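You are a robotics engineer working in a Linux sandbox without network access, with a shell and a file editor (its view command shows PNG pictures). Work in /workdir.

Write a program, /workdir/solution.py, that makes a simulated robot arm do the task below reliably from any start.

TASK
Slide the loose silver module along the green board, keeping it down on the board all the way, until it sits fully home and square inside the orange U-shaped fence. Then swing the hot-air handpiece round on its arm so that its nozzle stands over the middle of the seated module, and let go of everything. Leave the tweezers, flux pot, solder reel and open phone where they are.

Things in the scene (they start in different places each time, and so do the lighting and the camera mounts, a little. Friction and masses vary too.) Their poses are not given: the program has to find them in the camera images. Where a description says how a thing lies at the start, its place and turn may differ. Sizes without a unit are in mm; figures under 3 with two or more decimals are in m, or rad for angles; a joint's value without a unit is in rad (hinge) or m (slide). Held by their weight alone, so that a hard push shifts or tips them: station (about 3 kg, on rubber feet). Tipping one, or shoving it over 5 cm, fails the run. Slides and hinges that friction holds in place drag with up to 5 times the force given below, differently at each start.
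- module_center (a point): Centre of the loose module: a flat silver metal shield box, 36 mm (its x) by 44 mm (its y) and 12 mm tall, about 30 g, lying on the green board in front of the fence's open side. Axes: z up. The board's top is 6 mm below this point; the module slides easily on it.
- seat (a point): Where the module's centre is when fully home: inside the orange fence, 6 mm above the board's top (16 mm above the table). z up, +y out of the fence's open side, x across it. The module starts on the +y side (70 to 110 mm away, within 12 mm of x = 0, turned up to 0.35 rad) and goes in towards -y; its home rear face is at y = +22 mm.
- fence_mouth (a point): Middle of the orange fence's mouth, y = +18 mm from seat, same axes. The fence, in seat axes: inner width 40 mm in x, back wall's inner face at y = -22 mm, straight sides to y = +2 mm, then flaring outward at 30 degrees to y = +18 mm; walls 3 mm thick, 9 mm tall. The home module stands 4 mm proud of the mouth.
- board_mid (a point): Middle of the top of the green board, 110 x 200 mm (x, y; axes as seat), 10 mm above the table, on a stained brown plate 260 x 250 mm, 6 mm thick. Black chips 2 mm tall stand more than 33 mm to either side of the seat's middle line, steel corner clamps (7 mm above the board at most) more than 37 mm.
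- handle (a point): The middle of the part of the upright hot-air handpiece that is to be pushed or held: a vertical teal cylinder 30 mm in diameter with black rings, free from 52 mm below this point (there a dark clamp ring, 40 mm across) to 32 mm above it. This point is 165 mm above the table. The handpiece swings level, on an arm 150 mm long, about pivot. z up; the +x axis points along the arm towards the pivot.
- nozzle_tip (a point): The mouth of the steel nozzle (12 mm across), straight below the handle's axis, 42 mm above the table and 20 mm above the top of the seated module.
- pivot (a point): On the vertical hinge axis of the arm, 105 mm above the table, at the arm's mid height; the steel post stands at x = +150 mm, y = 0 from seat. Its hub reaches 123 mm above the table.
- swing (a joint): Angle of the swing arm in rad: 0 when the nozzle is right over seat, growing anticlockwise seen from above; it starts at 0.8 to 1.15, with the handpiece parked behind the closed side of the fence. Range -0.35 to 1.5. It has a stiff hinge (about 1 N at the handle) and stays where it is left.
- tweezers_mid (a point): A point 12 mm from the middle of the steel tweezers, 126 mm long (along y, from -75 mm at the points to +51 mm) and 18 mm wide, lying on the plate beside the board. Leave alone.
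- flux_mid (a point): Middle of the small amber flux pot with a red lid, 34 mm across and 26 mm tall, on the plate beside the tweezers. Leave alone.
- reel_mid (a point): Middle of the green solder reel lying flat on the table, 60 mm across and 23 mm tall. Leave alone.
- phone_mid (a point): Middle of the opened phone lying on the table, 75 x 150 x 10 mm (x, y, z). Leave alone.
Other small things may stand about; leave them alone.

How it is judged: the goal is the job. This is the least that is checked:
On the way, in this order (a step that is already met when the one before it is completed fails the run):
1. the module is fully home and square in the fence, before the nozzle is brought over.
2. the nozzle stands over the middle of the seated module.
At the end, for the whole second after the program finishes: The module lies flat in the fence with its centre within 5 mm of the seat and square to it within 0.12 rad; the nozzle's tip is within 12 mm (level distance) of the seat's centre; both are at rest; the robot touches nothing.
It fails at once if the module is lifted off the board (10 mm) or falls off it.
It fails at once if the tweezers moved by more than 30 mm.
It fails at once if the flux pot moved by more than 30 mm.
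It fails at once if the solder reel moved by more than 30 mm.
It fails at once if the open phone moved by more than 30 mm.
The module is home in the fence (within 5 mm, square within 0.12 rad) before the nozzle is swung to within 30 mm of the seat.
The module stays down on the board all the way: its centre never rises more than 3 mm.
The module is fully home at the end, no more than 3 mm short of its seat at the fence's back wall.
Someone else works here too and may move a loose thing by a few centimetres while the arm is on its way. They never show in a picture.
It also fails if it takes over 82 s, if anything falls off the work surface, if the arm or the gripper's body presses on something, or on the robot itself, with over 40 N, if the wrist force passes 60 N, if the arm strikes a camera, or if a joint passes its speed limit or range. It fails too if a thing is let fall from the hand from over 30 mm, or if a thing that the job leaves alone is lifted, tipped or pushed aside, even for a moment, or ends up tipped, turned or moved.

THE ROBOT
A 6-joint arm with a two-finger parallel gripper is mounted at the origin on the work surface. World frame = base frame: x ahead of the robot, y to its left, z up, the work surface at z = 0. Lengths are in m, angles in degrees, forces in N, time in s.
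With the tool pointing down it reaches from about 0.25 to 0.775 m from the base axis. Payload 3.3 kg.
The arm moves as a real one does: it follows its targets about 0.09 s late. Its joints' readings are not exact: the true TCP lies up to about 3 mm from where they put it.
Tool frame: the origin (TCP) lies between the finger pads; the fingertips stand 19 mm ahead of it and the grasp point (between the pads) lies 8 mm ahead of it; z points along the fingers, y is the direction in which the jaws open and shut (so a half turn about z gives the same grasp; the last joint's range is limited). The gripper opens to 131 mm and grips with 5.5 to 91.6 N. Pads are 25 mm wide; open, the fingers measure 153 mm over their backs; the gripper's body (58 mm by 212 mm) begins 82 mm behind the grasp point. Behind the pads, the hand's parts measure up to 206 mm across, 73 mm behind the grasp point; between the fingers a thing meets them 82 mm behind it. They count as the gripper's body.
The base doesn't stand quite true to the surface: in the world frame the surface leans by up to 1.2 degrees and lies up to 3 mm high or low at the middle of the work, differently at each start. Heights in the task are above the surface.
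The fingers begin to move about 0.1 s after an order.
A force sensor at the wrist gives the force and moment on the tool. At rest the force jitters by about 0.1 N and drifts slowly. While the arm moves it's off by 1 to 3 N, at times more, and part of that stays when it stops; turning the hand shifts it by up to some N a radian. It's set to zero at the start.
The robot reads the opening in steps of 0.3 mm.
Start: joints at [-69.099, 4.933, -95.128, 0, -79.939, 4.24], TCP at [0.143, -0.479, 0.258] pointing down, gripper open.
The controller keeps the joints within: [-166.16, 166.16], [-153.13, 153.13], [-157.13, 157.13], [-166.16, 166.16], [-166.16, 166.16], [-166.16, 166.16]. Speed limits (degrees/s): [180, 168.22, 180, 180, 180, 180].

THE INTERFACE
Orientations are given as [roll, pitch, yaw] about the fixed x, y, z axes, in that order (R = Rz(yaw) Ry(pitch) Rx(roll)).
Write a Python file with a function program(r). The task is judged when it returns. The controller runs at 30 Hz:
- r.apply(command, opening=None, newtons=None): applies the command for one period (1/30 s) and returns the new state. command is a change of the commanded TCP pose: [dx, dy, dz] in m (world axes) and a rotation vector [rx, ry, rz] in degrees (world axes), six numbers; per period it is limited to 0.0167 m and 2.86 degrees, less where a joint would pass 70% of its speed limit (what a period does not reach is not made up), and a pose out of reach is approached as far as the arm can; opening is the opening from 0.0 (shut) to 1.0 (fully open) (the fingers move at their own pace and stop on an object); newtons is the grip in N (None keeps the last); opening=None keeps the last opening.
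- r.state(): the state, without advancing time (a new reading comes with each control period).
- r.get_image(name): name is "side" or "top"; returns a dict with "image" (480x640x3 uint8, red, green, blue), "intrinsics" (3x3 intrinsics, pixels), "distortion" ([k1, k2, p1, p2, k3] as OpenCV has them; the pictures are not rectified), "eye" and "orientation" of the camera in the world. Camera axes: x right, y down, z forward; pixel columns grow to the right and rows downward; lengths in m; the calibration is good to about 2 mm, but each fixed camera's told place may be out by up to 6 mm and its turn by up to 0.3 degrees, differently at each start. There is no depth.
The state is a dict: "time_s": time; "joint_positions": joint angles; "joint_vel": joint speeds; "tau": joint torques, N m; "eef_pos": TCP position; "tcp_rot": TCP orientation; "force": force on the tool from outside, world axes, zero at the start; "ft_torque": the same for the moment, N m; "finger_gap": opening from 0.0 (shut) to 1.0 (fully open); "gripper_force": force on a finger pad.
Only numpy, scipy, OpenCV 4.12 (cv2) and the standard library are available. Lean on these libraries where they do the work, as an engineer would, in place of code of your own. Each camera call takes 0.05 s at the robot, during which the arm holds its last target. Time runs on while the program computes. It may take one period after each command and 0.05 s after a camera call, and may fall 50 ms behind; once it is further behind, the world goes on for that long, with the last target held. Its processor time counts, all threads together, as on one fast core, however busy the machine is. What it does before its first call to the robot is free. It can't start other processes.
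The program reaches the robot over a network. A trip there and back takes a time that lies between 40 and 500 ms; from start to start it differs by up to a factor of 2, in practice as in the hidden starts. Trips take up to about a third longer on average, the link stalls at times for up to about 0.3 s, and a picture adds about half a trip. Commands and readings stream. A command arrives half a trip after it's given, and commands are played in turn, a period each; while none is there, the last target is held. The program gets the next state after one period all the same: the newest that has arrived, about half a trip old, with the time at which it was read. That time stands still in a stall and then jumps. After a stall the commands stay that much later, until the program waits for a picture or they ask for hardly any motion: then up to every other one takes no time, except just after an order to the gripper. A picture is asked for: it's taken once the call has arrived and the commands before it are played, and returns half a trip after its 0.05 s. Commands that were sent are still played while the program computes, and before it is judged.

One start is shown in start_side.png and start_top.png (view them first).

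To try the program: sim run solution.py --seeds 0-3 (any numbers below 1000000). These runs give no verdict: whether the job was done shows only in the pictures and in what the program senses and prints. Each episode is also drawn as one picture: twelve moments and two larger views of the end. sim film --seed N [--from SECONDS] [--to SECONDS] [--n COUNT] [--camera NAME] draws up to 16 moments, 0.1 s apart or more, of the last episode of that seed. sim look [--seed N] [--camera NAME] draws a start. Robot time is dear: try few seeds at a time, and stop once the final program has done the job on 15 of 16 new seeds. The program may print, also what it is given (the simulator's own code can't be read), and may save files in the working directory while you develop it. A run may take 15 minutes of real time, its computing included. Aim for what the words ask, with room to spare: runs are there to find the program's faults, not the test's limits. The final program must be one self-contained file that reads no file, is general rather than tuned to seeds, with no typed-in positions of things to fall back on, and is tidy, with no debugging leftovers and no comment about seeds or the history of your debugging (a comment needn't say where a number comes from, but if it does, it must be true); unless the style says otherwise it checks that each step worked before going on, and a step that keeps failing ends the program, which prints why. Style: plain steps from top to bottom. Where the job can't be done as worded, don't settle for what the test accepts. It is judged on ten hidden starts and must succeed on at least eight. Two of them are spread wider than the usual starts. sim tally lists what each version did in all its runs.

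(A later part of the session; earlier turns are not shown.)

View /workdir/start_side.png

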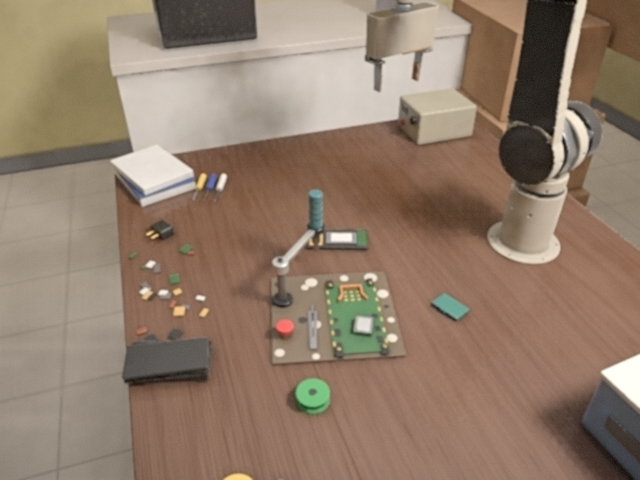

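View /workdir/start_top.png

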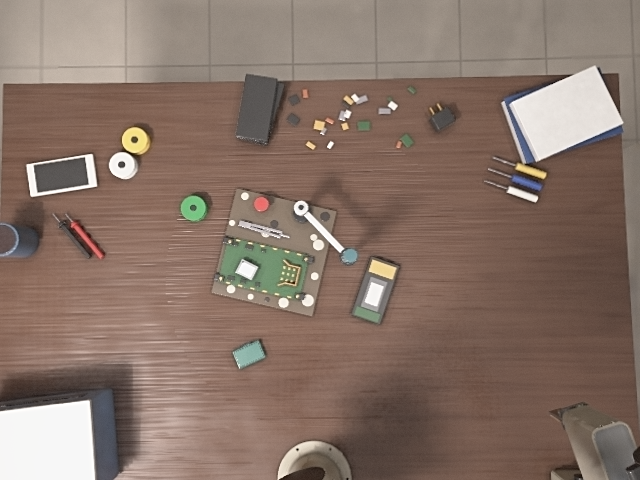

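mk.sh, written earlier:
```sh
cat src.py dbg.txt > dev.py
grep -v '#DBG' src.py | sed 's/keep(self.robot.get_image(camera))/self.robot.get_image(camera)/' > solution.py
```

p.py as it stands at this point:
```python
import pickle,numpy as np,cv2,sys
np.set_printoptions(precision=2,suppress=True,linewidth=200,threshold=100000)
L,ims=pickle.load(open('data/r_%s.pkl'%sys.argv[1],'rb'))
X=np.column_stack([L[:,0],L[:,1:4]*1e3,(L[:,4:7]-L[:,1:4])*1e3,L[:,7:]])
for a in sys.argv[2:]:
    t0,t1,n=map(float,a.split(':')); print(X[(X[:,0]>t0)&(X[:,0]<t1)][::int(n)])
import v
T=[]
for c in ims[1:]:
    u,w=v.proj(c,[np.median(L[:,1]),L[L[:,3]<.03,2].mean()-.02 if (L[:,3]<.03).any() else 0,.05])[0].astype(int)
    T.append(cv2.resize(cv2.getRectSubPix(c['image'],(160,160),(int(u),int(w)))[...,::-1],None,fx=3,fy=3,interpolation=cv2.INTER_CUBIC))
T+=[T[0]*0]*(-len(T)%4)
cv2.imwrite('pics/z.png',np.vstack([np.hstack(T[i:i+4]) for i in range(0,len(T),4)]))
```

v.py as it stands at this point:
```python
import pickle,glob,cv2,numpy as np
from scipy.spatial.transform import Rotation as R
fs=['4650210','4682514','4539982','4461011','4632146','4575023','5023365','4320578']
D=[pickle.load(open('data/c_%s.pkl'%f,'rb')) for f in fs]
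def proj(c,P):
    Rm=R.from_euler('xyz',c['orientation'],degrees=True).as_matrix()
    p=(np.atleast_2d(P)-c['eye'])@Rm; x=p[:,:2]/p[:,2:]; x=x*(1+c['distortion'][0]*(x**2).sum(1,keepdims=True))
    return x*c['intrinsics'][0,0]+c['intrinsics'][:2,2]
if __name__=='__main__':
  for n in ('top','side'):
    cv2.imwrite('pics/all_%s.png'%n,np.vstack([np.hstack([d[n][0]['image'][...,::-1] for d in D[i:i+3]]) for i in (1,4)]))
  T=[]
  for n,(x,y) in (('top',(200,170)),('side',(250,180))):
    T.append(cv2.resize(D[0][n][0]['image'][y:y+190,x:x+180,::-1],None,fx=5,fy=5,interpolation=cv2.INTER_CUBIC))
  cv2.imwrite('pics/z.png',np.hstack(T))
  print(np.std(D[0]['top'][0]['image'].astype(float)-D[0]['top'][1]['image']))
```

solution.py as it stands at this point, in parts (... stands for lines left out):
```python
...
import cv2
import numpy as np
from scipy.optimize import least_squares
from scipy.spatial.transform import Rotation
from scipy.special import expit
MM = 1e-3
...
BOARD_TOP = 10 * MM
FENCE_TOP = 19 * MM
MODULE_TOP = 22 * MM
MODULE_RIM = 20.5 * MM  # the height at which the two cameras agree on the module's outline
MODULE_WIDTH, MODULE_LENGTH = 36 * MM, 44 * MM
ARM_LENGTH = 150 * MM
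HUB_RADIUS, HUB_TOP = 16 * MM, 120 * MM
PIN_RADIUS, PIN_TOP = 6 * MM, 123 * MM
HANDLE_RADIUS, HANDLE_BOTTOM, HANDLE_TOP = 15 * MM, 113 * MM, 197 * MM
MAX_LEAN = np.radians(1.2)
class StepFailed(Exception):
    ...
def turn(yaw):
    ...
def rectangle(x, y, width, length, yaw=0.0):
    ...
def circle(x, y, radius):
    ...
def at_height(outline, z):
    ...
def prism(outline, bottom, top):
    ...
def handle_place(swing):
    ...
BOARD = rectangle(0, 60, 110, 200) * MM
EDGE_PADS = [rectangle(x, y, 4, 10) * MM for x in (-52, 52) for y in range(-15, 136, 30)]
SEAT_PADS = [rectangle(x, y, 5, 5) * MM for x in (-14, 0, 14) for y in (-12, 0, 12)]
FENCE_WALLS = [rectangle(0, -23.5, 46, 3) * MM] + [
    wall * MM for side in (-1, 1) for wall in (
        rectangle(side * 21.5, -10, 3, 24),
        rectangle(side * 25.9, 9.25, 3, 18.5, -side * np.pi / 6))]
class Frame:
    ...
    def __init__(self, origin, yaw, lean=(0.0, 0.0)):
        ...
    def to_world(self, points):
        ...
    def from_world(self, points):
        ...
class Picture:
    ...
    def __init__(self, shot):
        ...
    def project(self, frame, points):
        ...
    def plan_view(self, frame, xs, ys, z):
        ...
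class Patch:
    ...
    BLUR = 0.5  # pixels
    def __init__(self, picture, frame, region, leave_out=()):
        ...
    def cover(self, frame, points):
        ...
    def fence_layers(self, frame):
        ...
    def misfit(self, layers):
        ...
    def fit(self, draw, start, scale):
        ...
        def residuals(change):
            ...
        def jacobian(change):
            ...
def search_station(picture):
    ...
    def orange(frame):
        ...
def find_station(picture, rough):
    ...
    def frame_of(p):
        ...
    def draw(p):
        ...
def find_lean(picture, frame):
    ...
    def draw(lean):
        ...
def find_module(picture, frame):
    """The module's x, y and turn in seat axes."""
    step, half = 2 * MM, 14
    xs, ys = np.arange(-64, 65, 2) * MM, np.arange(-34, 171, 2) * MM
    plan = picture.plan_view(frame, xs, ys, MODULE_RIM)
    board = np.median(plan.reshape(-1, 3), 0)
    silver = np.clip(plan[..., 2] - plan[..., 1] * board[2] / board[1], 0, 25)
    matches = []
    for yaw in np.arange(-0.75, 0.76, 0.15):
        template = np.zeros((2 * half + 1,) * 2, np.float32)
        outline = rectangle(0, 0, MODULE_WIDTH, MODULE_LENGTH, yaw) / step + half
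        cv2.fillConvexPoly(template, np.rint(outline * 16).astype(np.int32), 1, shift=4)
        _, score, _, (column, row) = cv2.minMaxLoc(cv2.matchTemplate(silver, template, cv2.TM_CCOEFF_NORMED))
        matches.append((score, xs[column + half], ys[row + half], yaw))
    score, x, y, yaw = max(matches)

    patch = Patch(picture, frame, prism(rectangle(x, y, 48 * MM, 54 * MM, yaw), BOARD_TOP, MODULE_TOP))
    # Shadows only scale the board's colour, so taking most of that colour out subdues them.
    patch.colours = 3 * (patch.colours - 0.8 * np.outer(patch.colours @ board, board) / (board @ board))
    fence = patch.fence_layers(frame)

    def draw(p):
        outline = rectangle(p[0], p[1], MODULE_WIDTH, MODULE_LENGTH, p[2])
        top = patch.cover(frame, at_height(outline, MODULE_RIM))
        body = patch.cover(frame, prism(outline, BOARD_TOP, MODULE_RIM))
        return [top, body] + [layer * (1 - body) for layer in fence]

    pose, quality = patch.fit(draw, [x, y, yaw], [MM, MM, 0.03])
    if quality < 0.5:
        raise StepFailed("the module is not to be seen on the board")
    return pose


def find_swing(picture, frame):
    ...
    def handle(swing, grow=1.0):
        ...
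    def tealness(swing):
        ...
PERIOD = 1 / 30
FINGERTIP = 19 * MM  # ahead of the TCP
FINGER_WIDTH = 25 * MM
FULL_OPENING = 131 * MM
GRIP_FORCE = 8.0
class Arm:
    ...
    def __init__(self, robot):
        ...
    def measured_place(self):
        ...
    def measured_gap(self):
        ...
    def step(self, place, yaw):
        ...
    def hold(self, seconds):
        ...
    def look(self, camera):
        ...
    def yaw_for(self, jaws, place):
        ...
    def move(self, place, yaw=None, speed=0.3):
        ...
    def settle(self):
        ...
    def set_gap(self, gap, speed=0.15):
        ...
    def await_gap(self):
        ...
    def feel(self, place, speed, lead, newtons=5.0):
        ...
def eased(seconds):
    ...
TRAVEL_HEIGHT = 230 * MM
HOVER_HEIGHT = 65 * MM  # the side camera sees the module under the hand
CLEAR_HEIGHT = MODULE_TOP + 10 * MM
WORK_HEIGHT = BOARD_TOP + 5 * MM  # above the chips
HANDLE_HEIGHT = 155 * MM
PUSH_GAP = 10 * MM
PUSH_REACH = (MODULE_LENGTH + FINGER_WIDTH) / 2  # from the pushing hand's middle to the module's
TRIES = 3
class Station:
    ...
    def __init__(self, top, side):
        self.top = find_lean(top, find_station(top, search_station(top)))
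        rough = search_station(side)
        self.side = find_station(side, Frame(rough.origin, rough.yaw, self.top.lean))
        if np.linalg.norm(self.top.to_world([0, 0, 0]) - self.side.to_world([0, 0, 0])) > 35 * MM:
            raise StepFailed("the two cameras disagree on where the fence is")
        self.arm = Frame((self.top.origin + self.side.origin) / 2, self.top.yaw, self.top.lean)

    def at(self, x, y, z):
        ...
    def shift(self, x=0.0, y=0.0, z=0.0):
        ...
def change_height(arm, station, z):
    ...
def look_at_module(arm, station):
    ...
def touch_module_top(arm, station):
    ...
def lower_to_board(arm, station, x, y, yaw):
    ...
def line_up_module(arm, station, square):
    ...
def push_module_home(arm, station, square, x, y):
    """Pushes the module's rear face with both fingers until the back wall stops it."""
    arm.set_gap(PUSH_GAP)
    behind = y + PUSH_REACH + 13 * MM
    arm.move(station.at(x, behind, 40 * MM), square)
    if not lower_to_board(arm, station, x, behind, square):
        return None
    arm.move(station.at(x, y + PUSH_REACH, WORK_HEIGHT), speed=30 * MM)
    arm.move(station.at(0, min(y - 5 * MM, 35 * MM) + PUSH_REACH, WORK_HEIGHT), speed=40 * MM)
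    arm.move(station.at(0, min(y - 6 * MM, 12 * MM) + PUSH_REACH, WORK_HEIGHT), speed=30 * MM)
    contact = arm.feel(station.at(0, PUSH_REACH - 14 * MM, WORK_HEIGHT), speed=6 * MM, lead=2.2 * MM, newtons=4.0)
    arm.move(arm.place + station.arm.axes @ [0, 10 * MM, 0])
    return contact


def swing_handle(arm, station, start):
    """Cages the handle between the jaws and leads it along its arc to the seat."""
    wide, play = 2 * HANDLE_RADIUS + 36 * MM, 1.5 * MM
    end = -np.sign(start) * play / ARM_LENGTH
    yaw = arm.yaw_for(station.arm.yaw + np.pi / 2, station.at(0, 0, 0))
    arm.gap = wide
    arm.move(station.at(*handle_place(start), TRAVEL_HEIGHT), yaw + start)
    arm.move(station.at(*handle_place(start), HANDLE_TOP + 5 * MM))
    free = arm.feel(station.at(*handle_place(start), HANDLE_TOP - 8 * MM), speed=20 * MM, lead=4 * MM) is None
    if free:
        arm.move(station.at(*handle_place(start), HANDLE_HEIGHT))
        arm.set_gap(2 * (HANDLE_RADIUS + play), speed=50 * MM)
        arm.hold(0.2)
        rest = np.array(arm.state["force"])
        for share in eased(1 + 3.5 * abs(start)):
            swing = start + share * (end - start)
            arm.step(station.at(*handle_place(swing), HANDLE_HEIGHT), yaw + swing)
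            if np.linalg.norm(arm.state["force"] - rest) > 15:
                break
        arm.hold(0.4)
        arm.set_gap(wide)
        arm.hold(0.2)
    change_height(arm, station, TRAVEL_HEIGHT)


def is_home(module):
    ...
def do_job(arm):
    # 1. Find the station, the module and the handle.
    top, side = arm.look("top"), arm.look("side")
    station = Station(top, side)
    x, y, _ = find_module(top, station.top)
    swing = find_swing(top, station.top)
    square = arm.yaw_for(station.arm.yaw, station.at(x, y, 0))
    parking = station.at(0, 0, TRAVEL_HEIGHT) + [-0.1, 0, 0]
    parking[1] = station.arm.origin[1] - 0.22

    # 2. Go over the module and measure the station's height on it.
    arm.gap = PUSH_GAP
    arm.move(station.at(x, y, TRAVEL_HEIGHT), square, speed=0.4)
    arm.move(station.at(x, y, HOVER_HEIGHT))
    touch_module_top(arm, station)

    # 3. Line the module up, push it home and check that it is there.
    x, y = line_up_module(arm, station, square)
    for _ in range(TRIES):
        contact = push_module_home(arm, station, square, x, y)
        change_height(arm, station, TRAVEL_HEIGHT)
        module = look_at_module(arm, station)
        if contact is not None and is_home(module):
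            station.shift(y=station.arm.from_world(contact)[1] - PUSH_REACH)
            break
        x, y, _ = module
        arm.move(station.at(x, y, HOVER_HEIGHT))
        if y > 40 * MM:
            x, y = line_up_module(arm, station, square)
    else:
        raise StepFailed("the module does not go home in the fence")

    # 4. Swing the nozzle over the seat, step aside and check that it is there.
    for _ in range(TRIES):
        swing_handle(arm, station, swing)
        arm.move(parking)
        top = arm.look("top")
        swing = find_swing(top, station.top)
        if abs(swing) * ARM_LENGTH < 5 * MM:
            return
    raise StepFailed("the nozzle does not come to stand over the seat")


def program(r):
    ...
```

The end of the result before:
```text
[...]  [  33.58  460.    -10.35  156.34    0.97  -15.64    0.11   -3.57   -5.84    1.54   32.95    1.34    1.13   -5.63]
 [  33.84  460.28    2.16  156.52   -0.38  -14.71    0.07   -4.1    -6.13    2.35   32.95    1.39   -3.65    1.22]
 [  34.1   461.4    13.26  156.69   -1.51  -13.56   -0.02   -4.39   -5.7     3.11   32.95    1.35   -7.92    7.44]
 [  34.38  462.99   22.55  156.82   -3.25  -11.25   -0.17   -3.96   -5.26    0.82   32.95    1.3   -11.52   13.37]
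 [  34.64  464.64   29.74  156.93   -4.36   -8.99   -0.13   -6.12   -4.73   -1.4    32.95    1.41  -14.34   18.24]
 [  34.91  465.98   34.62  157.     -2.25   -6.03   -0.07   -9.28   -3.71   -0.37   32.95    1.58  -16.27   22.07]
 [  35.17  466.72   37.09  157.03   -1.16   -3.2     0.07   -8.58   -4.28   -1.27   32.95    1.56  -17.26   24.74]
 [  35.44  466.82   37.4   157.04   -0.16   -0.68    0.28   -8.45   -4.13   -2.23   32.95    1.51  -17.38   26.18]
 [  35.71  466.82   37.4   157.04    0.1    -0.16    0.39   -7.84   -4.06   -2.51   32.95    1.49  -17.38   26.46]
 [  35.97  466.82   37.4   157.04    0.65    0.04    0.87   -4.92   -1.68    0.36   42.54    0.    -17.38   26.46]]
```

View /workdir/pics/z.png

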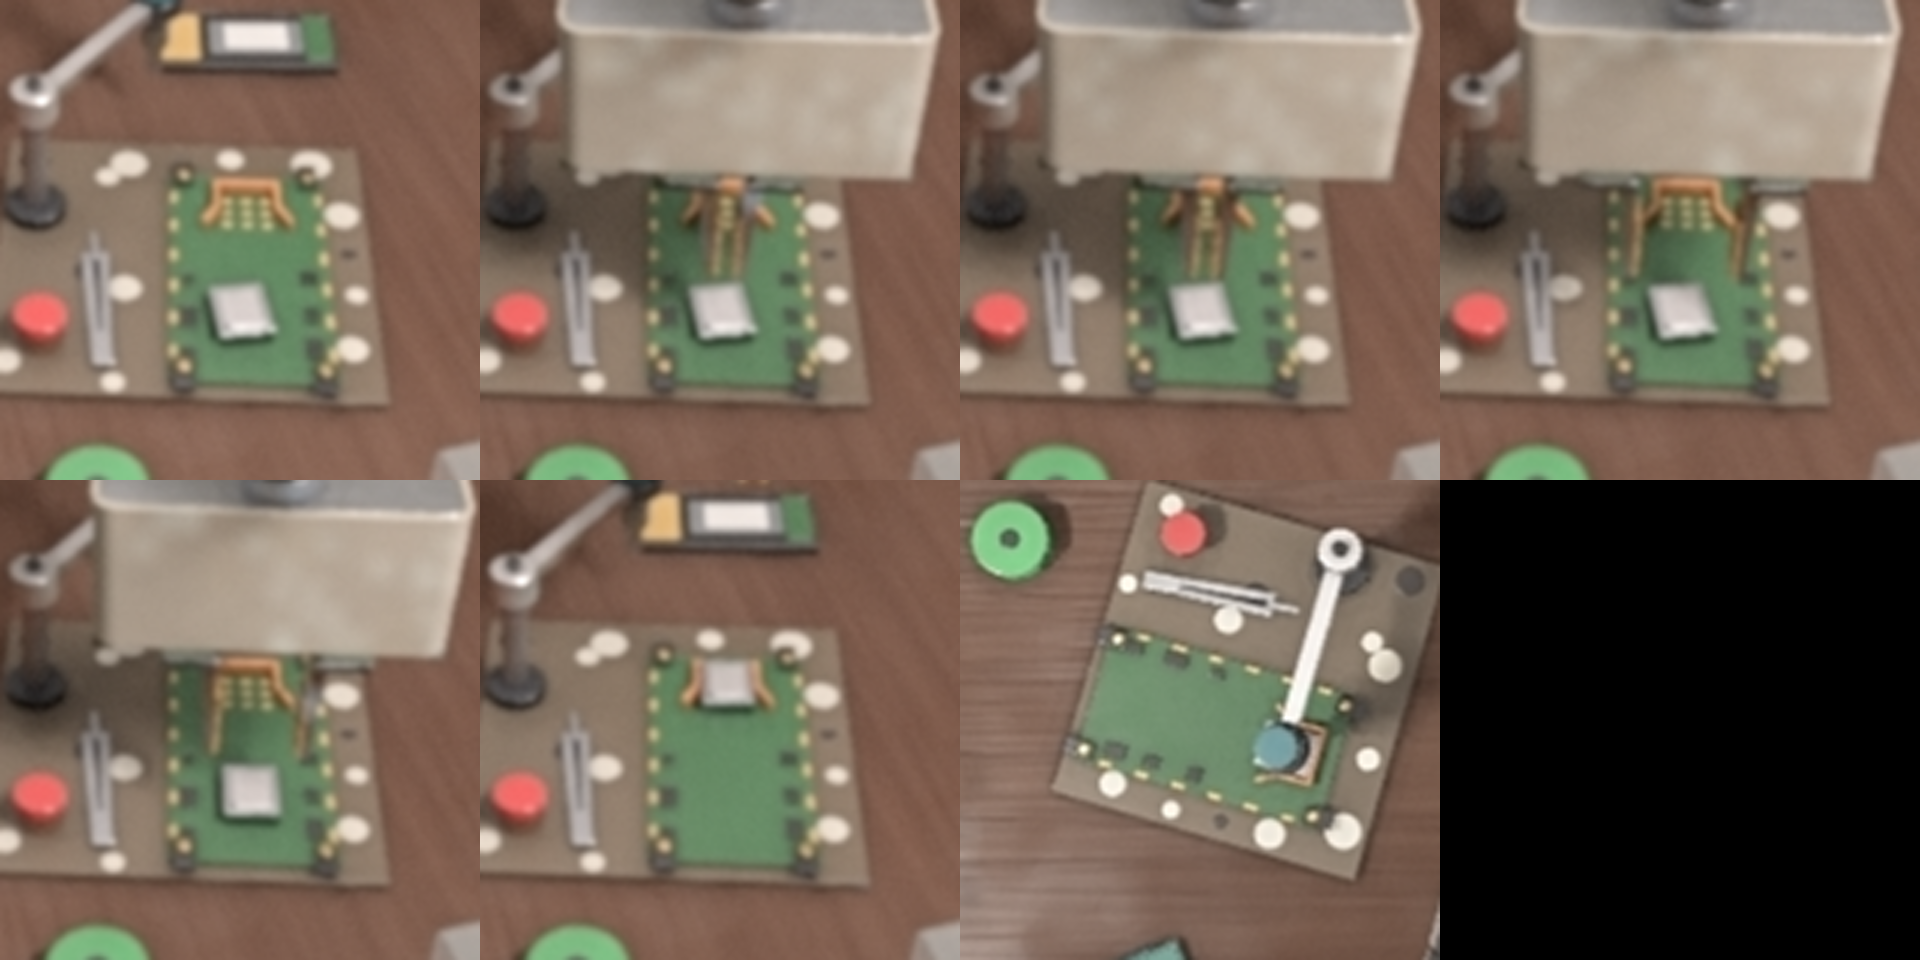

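```bash
cd /workdir; python3 - <<'E'
s=open('src.py').read()
s=s.replace('''    arm.move(station.at(0, min(y - 5 * MM, 35 * MM) + PUSH_REACH, WORK_HEIGHT), speed=40 * MM)
    arm.move(station.at(0, min(y - 6 * MM, 12 * MM) + PUSH_REACH, WORK_HEIGHT), speed=30 * MM)
    contact = arm.feel(station.at(0, PUSH_REACH - 14 * MM, WORK_HEIGHT), speed=6 * MM, lead=2.2 * MM, newtons=4.0)
''','''    if y > 40 * MM:
        arm.move(station.at(0, 35 * MM + PUSH_REACH, WORK_HEIGHT), speed=45 * MM)
    contact = None
    if y > 15 * MM:
        contact = arm.feel(station.at(0, PUSH_REACH + 10 * MM, WORK_HEIGHT), speed=25 * MM, lead=6 * MM)
    if contact is None:
        contact = arm.feel(station.at(0, PUSH_REACH - 14 * MM, WORK_HEIGHT), speed=6 * MM, lead=2.5 * MM)
''')
s=s.replace("rest) > 15:","rest) > 20:")
s=s.replace("        find_station(top, station.top); look_at","        look_at")
s=s.replace('''        self.arm = Frame((self''','''        dbg("top-side", (self.top.origin - self.side.origin) @ self.top.axes * 1e3)  #DBG
        self.arm = Frame((self''')
open('src.py','w').write(s)
E
sh mk.sh; sim run dev.py --seeds 1-5
```

```text
seed 1: ran (40.22 s, 0.27 s of it while the program computed)
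  peaks (forces smoothed over 0.04 s; joint_speed as a share of its limit): {'wrist_N': 12.2, 'joint_speed': 0.42}
  printed:
    0.4 station [560.15  50.12  15.35] 0.54
    0.4 lean [0.5  0.23] 0.83
    0.4 station [564.31  41.95  15.54] 0.6
    0.4 top-side [-1.85  8.98 -0.09]
    0.4 module [-4.72 86.46 -3.47] 0.96 0.92
    0.4 swing 149.47 0.84
    4.8 module [-3.72 88.2  -3.82] 0.92 0.9
    7.4 contact [535.44 129.67  20.99] [-0.07  0.27 -1.56] [-1.28 -0.72  9.32]
    8.1 module [-3.71 88.23 -3.37] 0.92 0.9
    8.1 shift [ 0.    0.   -1.85]
    8.7 module [-3.69 88.63 -3.86] 0.94 0.89
    11.7 gap 37.45 0.0
    13.4 module [ 0.86 88.93 -1.77] 0.93 0.87
    13.4 shift [-0.86  0.    0.  ]
    22.9 contact [554.41  71.59  13.85] [ 0.18 -0.92 -0.46] [-1.33  5.72  0.23]
    24.5 module [-0.14  1.41 -2.89] 0.86 0.77
    24.5 shift [ 0.   -7.66  0.  ]
    38.5 swing 0.26 0.76
    38.8 module [ 9.34 78.61 -3.59] 1.0 0.26
    Stopped: the module is not to be seen on the board.
    file 4682514
seed 2: ran (52.83 s, 0.39 s of it while the program computed)
  peaks (forces smoothed over 0.04 s; joint_speed as a share of its limit): {'wrist_N': 13.21, 'joint_speed': 0.24}
  printed:
    0.4 station [510.62 -96.47 -14.14] 0.6
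    0.4 lean [ 0.58 -0.78] 0.81
    0.4 station [515.66 -86.09 -13.56] 0.59
    0.4 top-side [ -2.35 -11.3    0.17]
    0.4 module [  2.48  99.24 -17.41] 0.95 0.93
    0.4 swing 135.25 0.87
    5.5 module [  2.79  98.74 -17.34] 0.92 0.94
    8.2 contact [539.74   3.56  20.74] [-0.03  0.04 -1.59] [-1.24  0.39  6.26]
    8.9 module [  2.76  98.68 -17.17] 0.93 0.95
    8.9 shift [ 0.    0.   -2.58]
    9.6 module [  2.75  98.61 -17.29] 0.93 0.96
    12.8 gap 37.75 0.03
    14.7 module [ 8.64 98.23 -0.34] 0.9 0.85
    14.7 shift [-8.64  0.    0.  ]
    15.1 module [ 8.59 98.18 -0.46] 0.9 0.85
    18.2 gap 37.75 0.0
    20.2 module [ 0.49 97.49  2.94] 0.9 0.85
    20.2 shift [-0.49  0.    0.  ]
    30.9 contact [510.09 -66.18  13.21] [-0.75 -2.26 -0.61] [1.4  8.38 0.69]
    32.6 module [-0.14  4.39  0.42] 0.83 0.79
    39.9 contact [510.05 -66.11  13.14] [-0.69 -2.23 -0.54] [ 0.98  5.69 -0.02]
    41.5 module [-0.15  4.43  0.34] 0.83 0.79
    48.6 contact [510.05 -66.11  13.14] [-0.49 -1.4  -0.53] [1.3  5.92 0.08]
    50.3 module [-0.15  4.42  0.36] 0.83 0.8
    Stopped: the module does not go home in the fence.
    file 4539982
seed 3: ran (39.15 s, 0.23 s of it while the program computed)
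  peaks (forces smoothed over 0.04 s; joint_speed as a share of its limit): {'wrist_N': 15.11, 'joint_speed': 0.42}
  printed:
    0.4 station [ 489.95 -100.49    2.76] 0.57
    0.4 lean [ 0.14 -1.49] 0.79
    0.4 station [488.97 -95.84   2.75] 0.62
    0.4 top-side [ 0.76 -4.69 -0.01]
    0.4 module [ -9.71  87.16 -13.71] 0.93 0.92
    0.4 swing 158.15 0.8
    4.2 module [ -9.13  88.12 -12.35] 0.9 0.9
    7.0 contact [475.79 -10.81  17.7 ] [-0.04  0.2  -1.47] [-1.41  0.12  7.44]
    7.8 module [ -9.12  88.1  -12.73] 0.9 0.9
    7.8 shift [ 0.    0.   -4.18]
    8.4 module [ -9.18  88.16 -12.77] 0.9 0.91
    11.5 gap 37.45 0.04
    13.5 module [ 1.22 87.68 -0.44] 0.92 0.95
    13.5 shift [-1.22  0.    0.  ]
    21.7 contact [486.37 -64.24  11.25] [ 0.04 -0.74 -0.44] [-0.57  5.9   0.36]
    23.3 module [ 0.21  1.03 -4.67] 0.86 0.83
    23.3 shift [ 0.   -0.45  0.  ]
    37.5 swing 0.12 0.84
    37.7 module [-0.23  0.97 -6.15] 0.84 0.8
    Done: the module is home and the nozzle stands over it.
    file 4461011
seed 4: ran (43.25 s, 0.25 s of it while the program computed)
  peaks (forces smoothed over 0.04 s; joint_speed as a share of its limit): {'wrist_N': 14.19, 'joint_speed': 0.23}
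  printed:
    0.4 station [514.14 -38.78 -14.68] 0.54
    0.4 lean [-0.19  0.35] 0.71
    0.4 station [519.68 -39.33 -13.98] 0.56
    0.4 top-side [-5.5  -0.88 -0.03]
    0.4 module [  2.58  84.56 -12.87] 0.93 0.92
    0.4 swing 166.9 0.74
    5.4 module [  2.52  84.82 -12.15] 0.93 0.94
    7.7 contact [541.03  42.45  23.95] [-0.06 -0.01 -1.82] [-0.77  0.56  8.37]
    8.4 module [  2.42  84.84 -12.57] 0.93 0.94
    8.4 shift [0.   0.   2.36]
    9.1 module [  2.15  84.11 -12.46] 0.93 0.92
    12.2 gap 37.75 0.03
    14.0 module [ -3.26 149.67  -7.14] 1.0 0.64
    14.4 module [-0.23 83.92 -2.06] 0.94 0.93
    17.6 gap 37.75 0.05
    19.1 module [-0.75 84.51 -0.9 ] 0.94 0.93
    19.1 shift [0.75 0.   0.  ]
    27.6 contact [526.21  -7.33  17.69] [-0.49 -1.38 -0.48] [0.89 5.19 0.87]
    29.3 module [-0.28  0.23 -2.18] 0.89 0.89
    29.3 shift [ 0.   -1.54  0.  ]
    41.4 swing -1.45 0.88
    41.8 module [-0.38  0.29 -1.77] 0.89 0.86
    Done: the module is home and the nozzle stands over it.
    file 4632146
seed 5: ran (42.81 s, 0.29 s of it while the program computed)
  peaks (forces smoothed over 0.04 s; joint_speed as a share of its limit): {'wrist_N': 20.45, 'joint_speed': 0.24}
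  printed:
    0.4 station [442.84 -31.58  -7.63] 0.59
    0.4 lean [ 0.89 -0.53] 0.85
    0.4 station [445.51 -30.51  -7.13] 0.55
    0.4 top-side [-2.51 -1.42  0.04]
    0.4 module [-10.22  85.11 -17.18] 0.94 0.92
    0.4 swing 123.67 0.88
    5.6 module [ -9.91  84.86 -17.93] 0.93 0.95
    8.2 contact [445.47  53.89  21.51] [-0.03  0.19 -1.8 ] [-2.09  0.51 13.49]
    8.9 module [-10.05  84.8  -18.07] 0.93 0.95
    8.9 shift [ 0.    0.   -1.82]
    9.6 module [ -9.97  84.52 -17.62] 0.92 0.96
    12.9 gap 37.45 0.02
    14.9 module [ 1.41 87.36  1.41] 0.9 0.92
    14.9 shift [-1.41  0.    0.  ]
    23.9 contact [446.8   -0.69  14.12] [-0.21 -0.94 -0.46] [-0.82  6.52  0.56]
    25.6 module [-0.53  2.72 -1.34] 0.84 0.86
    31.0 contact [446.47  -0.63  14.13] [-0.19 -1.23 -0.47] [1.1  4.91 0.26]
    32.7 module [-0.24  2.61 -1.69] 0.84 0.86
    38.4 contact [446.65  -0.68  14.14] [-0.33 -2.11 -0.5 ] [0.37 6.09 0.63]
    40.1 module [-0.5   2.71 -1.24] 0.84 0.86
    Stopped: the module does not go home in the fence.
    file 4575023
seed 1 drawn, picture: /workdir/pics/film_15_1.png
seed 2 drawn, picture: /workdir/pics/film_15_2.png
seed 3 drawn, picture: /workdir/pics/film_15_3.png
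seed 4 drawn, picture: /workdir/pics/film_15_4.png
seed 5 drawn, picture: /workdir/pics/film_15_5.png
5 run
```

```bash
cd /workdir; cat > q.py <<'E'
import pickle,numpy as np,cv2,sys
exec(open('dev.py').read())
T=[]
for f,k in (('4539982',-1),('4575023',-1),('4461011',-3),('4682514',-3),('4682514',-1),('4632146',5),('4632146',-3),('4539982',7)):
    L,ims=pickle.load(open('data/r_%s.pkl'%f,'rb'))
    dbg=lambda*a:0
    st=Station(Picture(ims[0]),Picture(ims[1])); p=Picture(ims[k]); fr=st.side
    try: m=find_module(p,fr)
    except StepFailed: m=[0,0,0]
    print(f,np.array(m)*[1e3,1e3,57.3])
    c=p.project(fr,[[0,.0 if k<0 else .09,.015]])[0].astype(int)-[30,30]; S=8
    im=cv2.resize(ims[k]['image'][c[1]:c[1]+60,c[0]:c[0]+60],None,fx=S,fy=S,interpolation=cv2.INTER_CUBIC); raw=im.copy()
    for P in [at_height(w,FENCE_TOP) for w in FENCE_WALLS]+[at_height(rectangle(m[0],m[1],.036,.044,m[2]),MODULE_RIM)]:
        cv2.polylines(im,[np.rint(((p.project(fr,P)-c+.5)*S-.5)*16).astype('i4')],True,(255,0,255),1,cv2.LINE_AA,4)
    T.append(np.vstack([raw,im]) if 0 else im)
cv2.imwrite('pics/z.png',np.vstack([np.hstack(T[i:i+4]) for i in range(0,len(T),4)])[...,::-1])
E
python3 q.py
```

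View /workdir/pics/z.png

View /workdir/pics/film_15_2.png

```text
4539982 [-0.15  4.42  0.36]
4575023 [-0.5   2.71 -1.24]
4461011 [ 0.21  1.03 -4.67]
4682514 [-0.14  1.41 -2.89]
4682514 [0. 0. 0.]
4632146 [ -3.26 149.67  -7.14]
4632146 [-0.28  0.23 -2.18]
4539982 [ 0.49 97.49  2.94]
```

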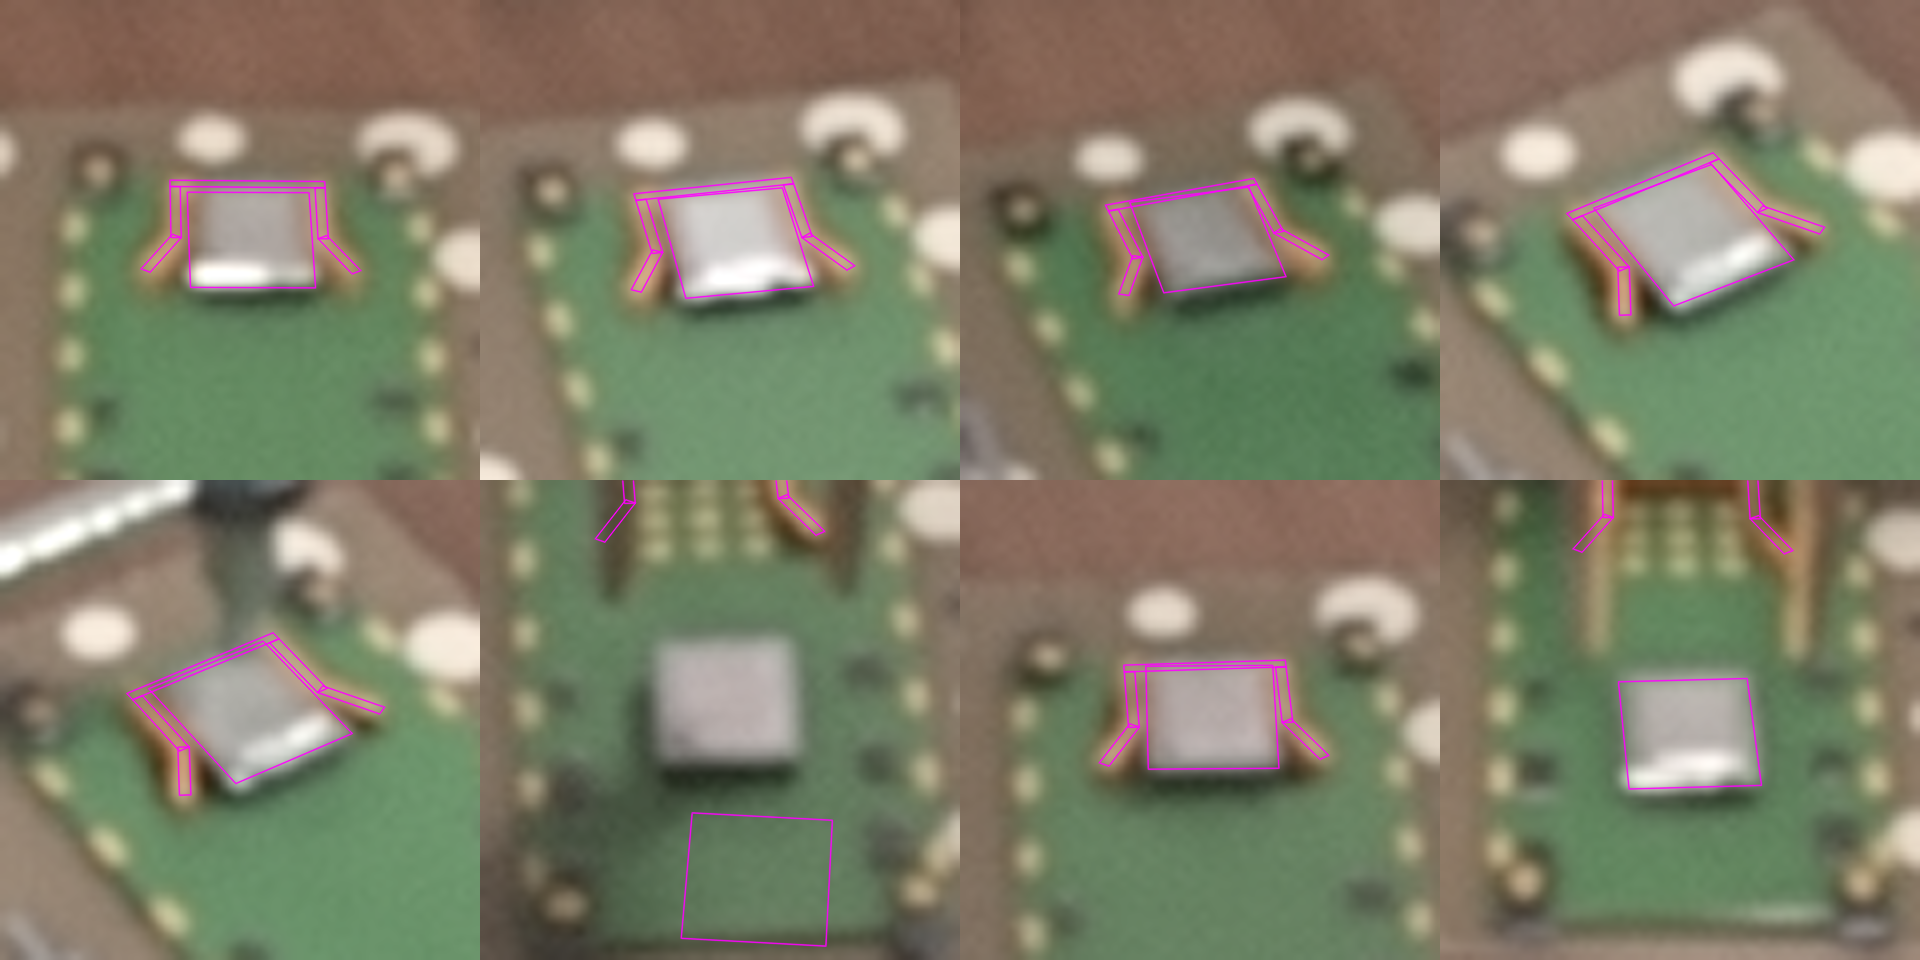

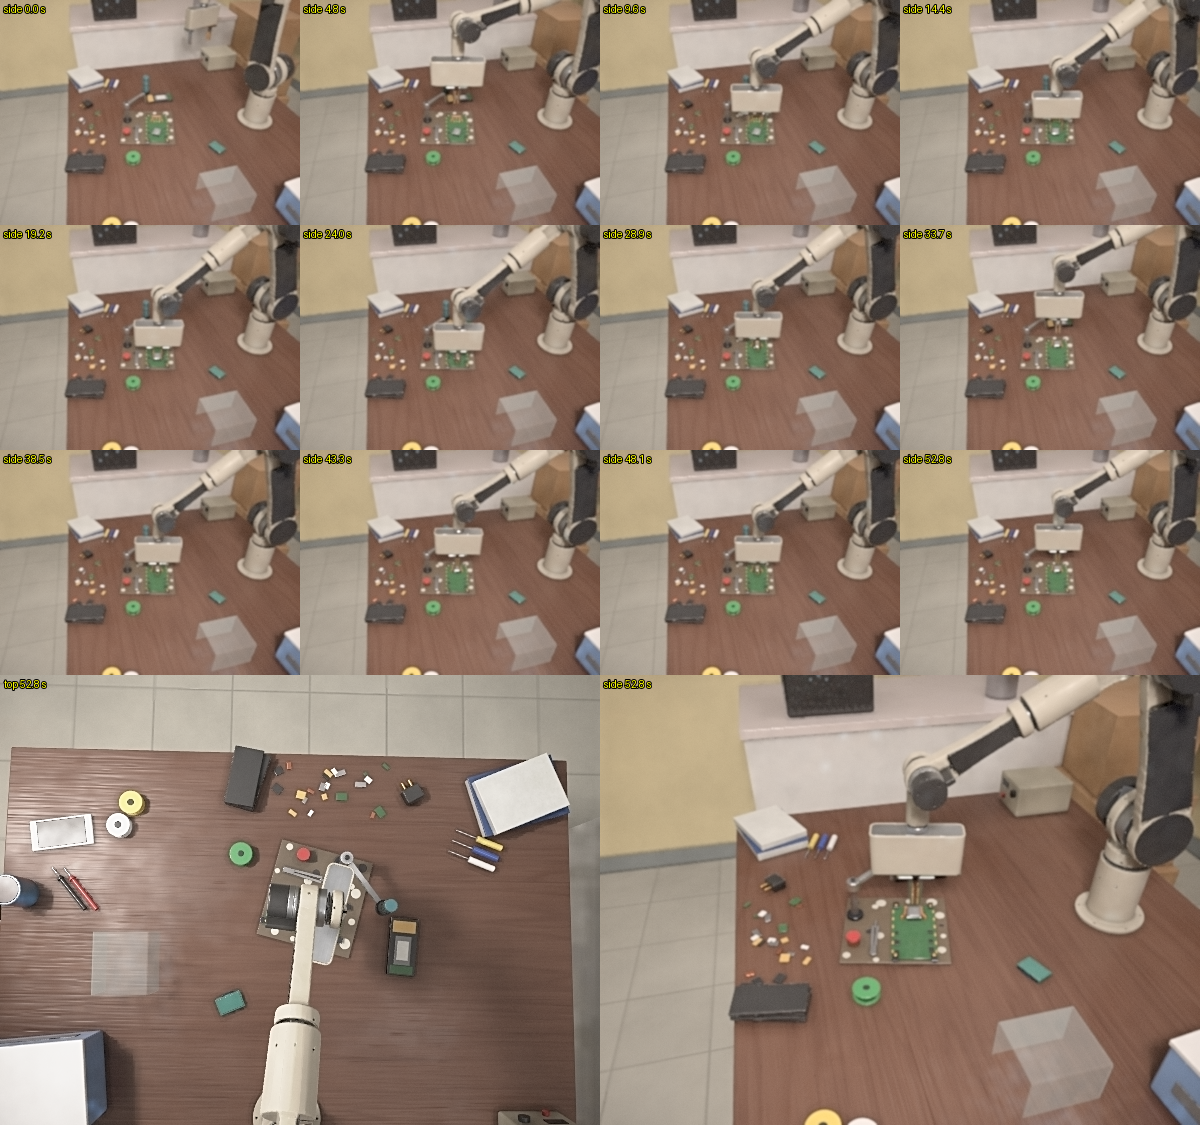

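```bash
cd /workdir; python3 - <<'E'
s=open('src.py').read()
def rep(a,b):
    global s
    assert s.count(a)==1,a
    s=s.replace(a,b)
rep("cv2.TM_CCOEFF_NORMED","cv2.TM_CCOEFF")
rep('''    # Shadows only scale the board's colour, so taking most of that colour out subdues them.
    patch.colours = 3 * (patch.colours - 0.8 * np.outer(patch.colours @ board, board) / (board @ board))
''','''    # Cut glints down to the lid's own brightness. Shadows only scale the board's colour, so
    # taking most of that colour out subdues them.
    lid = patch.cover(frame, at_height(rectangle(x, y, MODULE_WIDTH, MODULE_LENGTH, yaw), MODULE_RIM)) > 0.5
    colours = np.minimum(patch.colours, np.median(patch.colours[lid], 0))
    patch.colours = 3 * (colours - 0.8 * np.outer(colours @ board, board) / (board @ board))
''')
open('src.py','w').write(s)
E
sh mk.sh; cat > t4.py <<'E'
import glob
exec(open('dev.py').read())
for f in sorted(glob.glob('data/r_*')):
    L,ims=pickle.load(open(f,'rb')); d=dbg; dbg=lambda*a:0
    st=Station(Picture(ims[0]),Picture(ims[1])); dbg=d; print(f)
    for i,c in enumerate(ims):
        top=c['eye'][2]>1
        if top and i: continue
        try: find_module(Picture(c),st.top if top else st.side)
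        except StepFailed as e: print(e)
E
python3 t4.py; time sim look --seed 100 --camera top;  sim look --seed 100 --camera side; sim tally
```

```text
data/r_4461011.pkl
0.0 module [ -9.7   87.15 -13.62] 4497.77 0.93
0.0 module [ -9.29  88.21 -12.78] 3812.55 0.92
0.0 module [ -9.19  88.   -12.64] 3845.39 0.91
0.0 module [ -9.17  87.99 -12.97] 3830.22 0.91
0.0 module [ -9.25  88.03 -13.13] 3957.13 0.91
0.0 module [ 1.22 87.68 -0.48] 4164.41 0.96
0.0 module [ 0.5   1.68 -3.69] 3408.26 0.78
0.0 module [ 0.56  1.49 -2.76] 3431.68 0.75
data/r_4539982.pkl
0.0 module [  2.49  99.23 -17.37] 4660.55 0.94
0.0 module [  2.84  98.8  -17.56] 4210.93 0.97
0.0 module [  2.77  98.75 -17.35] 4302.96 0.95
0.0 module [  2.74  98.7  -17.18] 4310.97 0.95
0.0 module [  2.73  98.62 -17.31] 4303.12 0.97
0.0 module [ 8.53 97.84 -0.97] 4194.32 0.9
0.0 module [ 8.51 97.76 -1.24] 4185.0 0.9
0.0 module [ 0.38 96.94  2.41] 4192.68 0.9
0.0 module [-0.66  4.12 -1.31] 3712.15 0.86
0.0 module [-0.67  4.17 -1.26] 3693.02 0.86
0.0 module [-0.34  4.27  0.27] 3695.22 0.86
data/r_4575023.pkl
0.0 module [-10.23  85.14 -17.21] 4262.0 0.92
0.0 module [ -9.85  84.77 -17.85] 3879.43 0.96
0.0 module [ -9.89  84.91 -17.91] 4286.02 0.96
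0.0 module [-10.04  84.85 -18.04] 4268.93 0.95
0.0 module [ -9.96  84.56 -17.59] 4224.1 0.96
0.0 module [ 1.37 87.16  1.23] 4183.44 0.93
0.0 module [-0.56  2.53 -1.44] 3832.02 0.87
0.0 module [-0.3   2.37 -1.71] 3811.34 0.87
0.0 module [-0.52  2.51 -1.34] 3830.29 0.87
data/r_4632146.pkl
0.0 module [  2.65  84.62 -13.01] 4560.97 0.93
0.0 module [  2.72  84.49 -11.77] 4142.5 0.96
0.0 module [  2.53  84.87 -12.14] 4208.91 0.94
0.0 module [  2.44  84.9  -12.52] 4197.59 0.95
0.0 module [  2.17  84.17 -12.42] 4222.39 0.92
0.0 module [-0.24 84.14 -1.77] 4298.93 0.94
0.0 module [-0.22 83.99 -2.17] 4272.87 0.93
0.0 module [-0.74 84.56 -1.17] 4264.23 0.93
0.0 module [-0.31  0.2  -2.13] 3796.93 0.88
0.0 module [-0.49  0.28 -1.78] 3779.12 0.85
data/r_4650210.pkl
0.0 module [  7.39 106.8    9.24] 4616.28 0.93
0.0 module [  7.86 107.8   10.25] 4023.04 0.95
0.0 module [  7.69 107.77  10.06] 4447.86 0.93
0.0 module [  7.75 107.57  10.28] 4418.69 0.93
0.0 module [  7.98 107.87  10.62] 4376.06 0.94
0.0 module [  1.59 107.41   0.91] 4489.9 0.95
0.0 module [ 0.11  0.67 -0.18] 3815.72 0.9
data/r_4682514.pkl
0.0 module [-4.66 86.51 -3.47] 4731.12 0.92
0.0 module [-3.59 88.16 -3.53] 3984.28 0.93
0.0 module [-3.73 88.11 -3.97] 4100.08 0.91
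0.0 module [-3.7  88.16 -3.46] 4120.88 0.91
0.0 module [-3.67 88.55 -3.95] 4302.27 0.9
0.0 module [ 0.88 88.79 -1.98] 4376.94 0.88
0.0 module [-0.39  0.86 -3.3 ] 3744.43 0.79
0.0 module [-0.56  1.24 -4.51] 3746.55 0.74
picture: /workdir/pics/look_1.png
picture: /workdir/pics/look_2.png
version 1, cap.py: 8 runs, on seeds 0-7; peak wrist force 0 N, highest fall 0 mm, largest shift of a thing to be left alone 0 mm
version 2, e1.py: 1 runs, on seeds 0; peak wrist force 2 N, highest fall 0 mm, largest shift of a thing to be left alone 0 mm
version 3, dev.py: 1 runs, on seeds 0; peak wrist force 14 N, highest fall 0 mm, largest shift of a thing to be left alone 0 mm
version 4, dev.py: 5 runs, on seeds 1-5; peak wrist force 20 N, highest fall 0 mm, largest shift of a thing to be left alone 0 mm
The program as it stands hasn't run.

real	0m2.050s
user	0m0.025s
sys	0m0.013s
```

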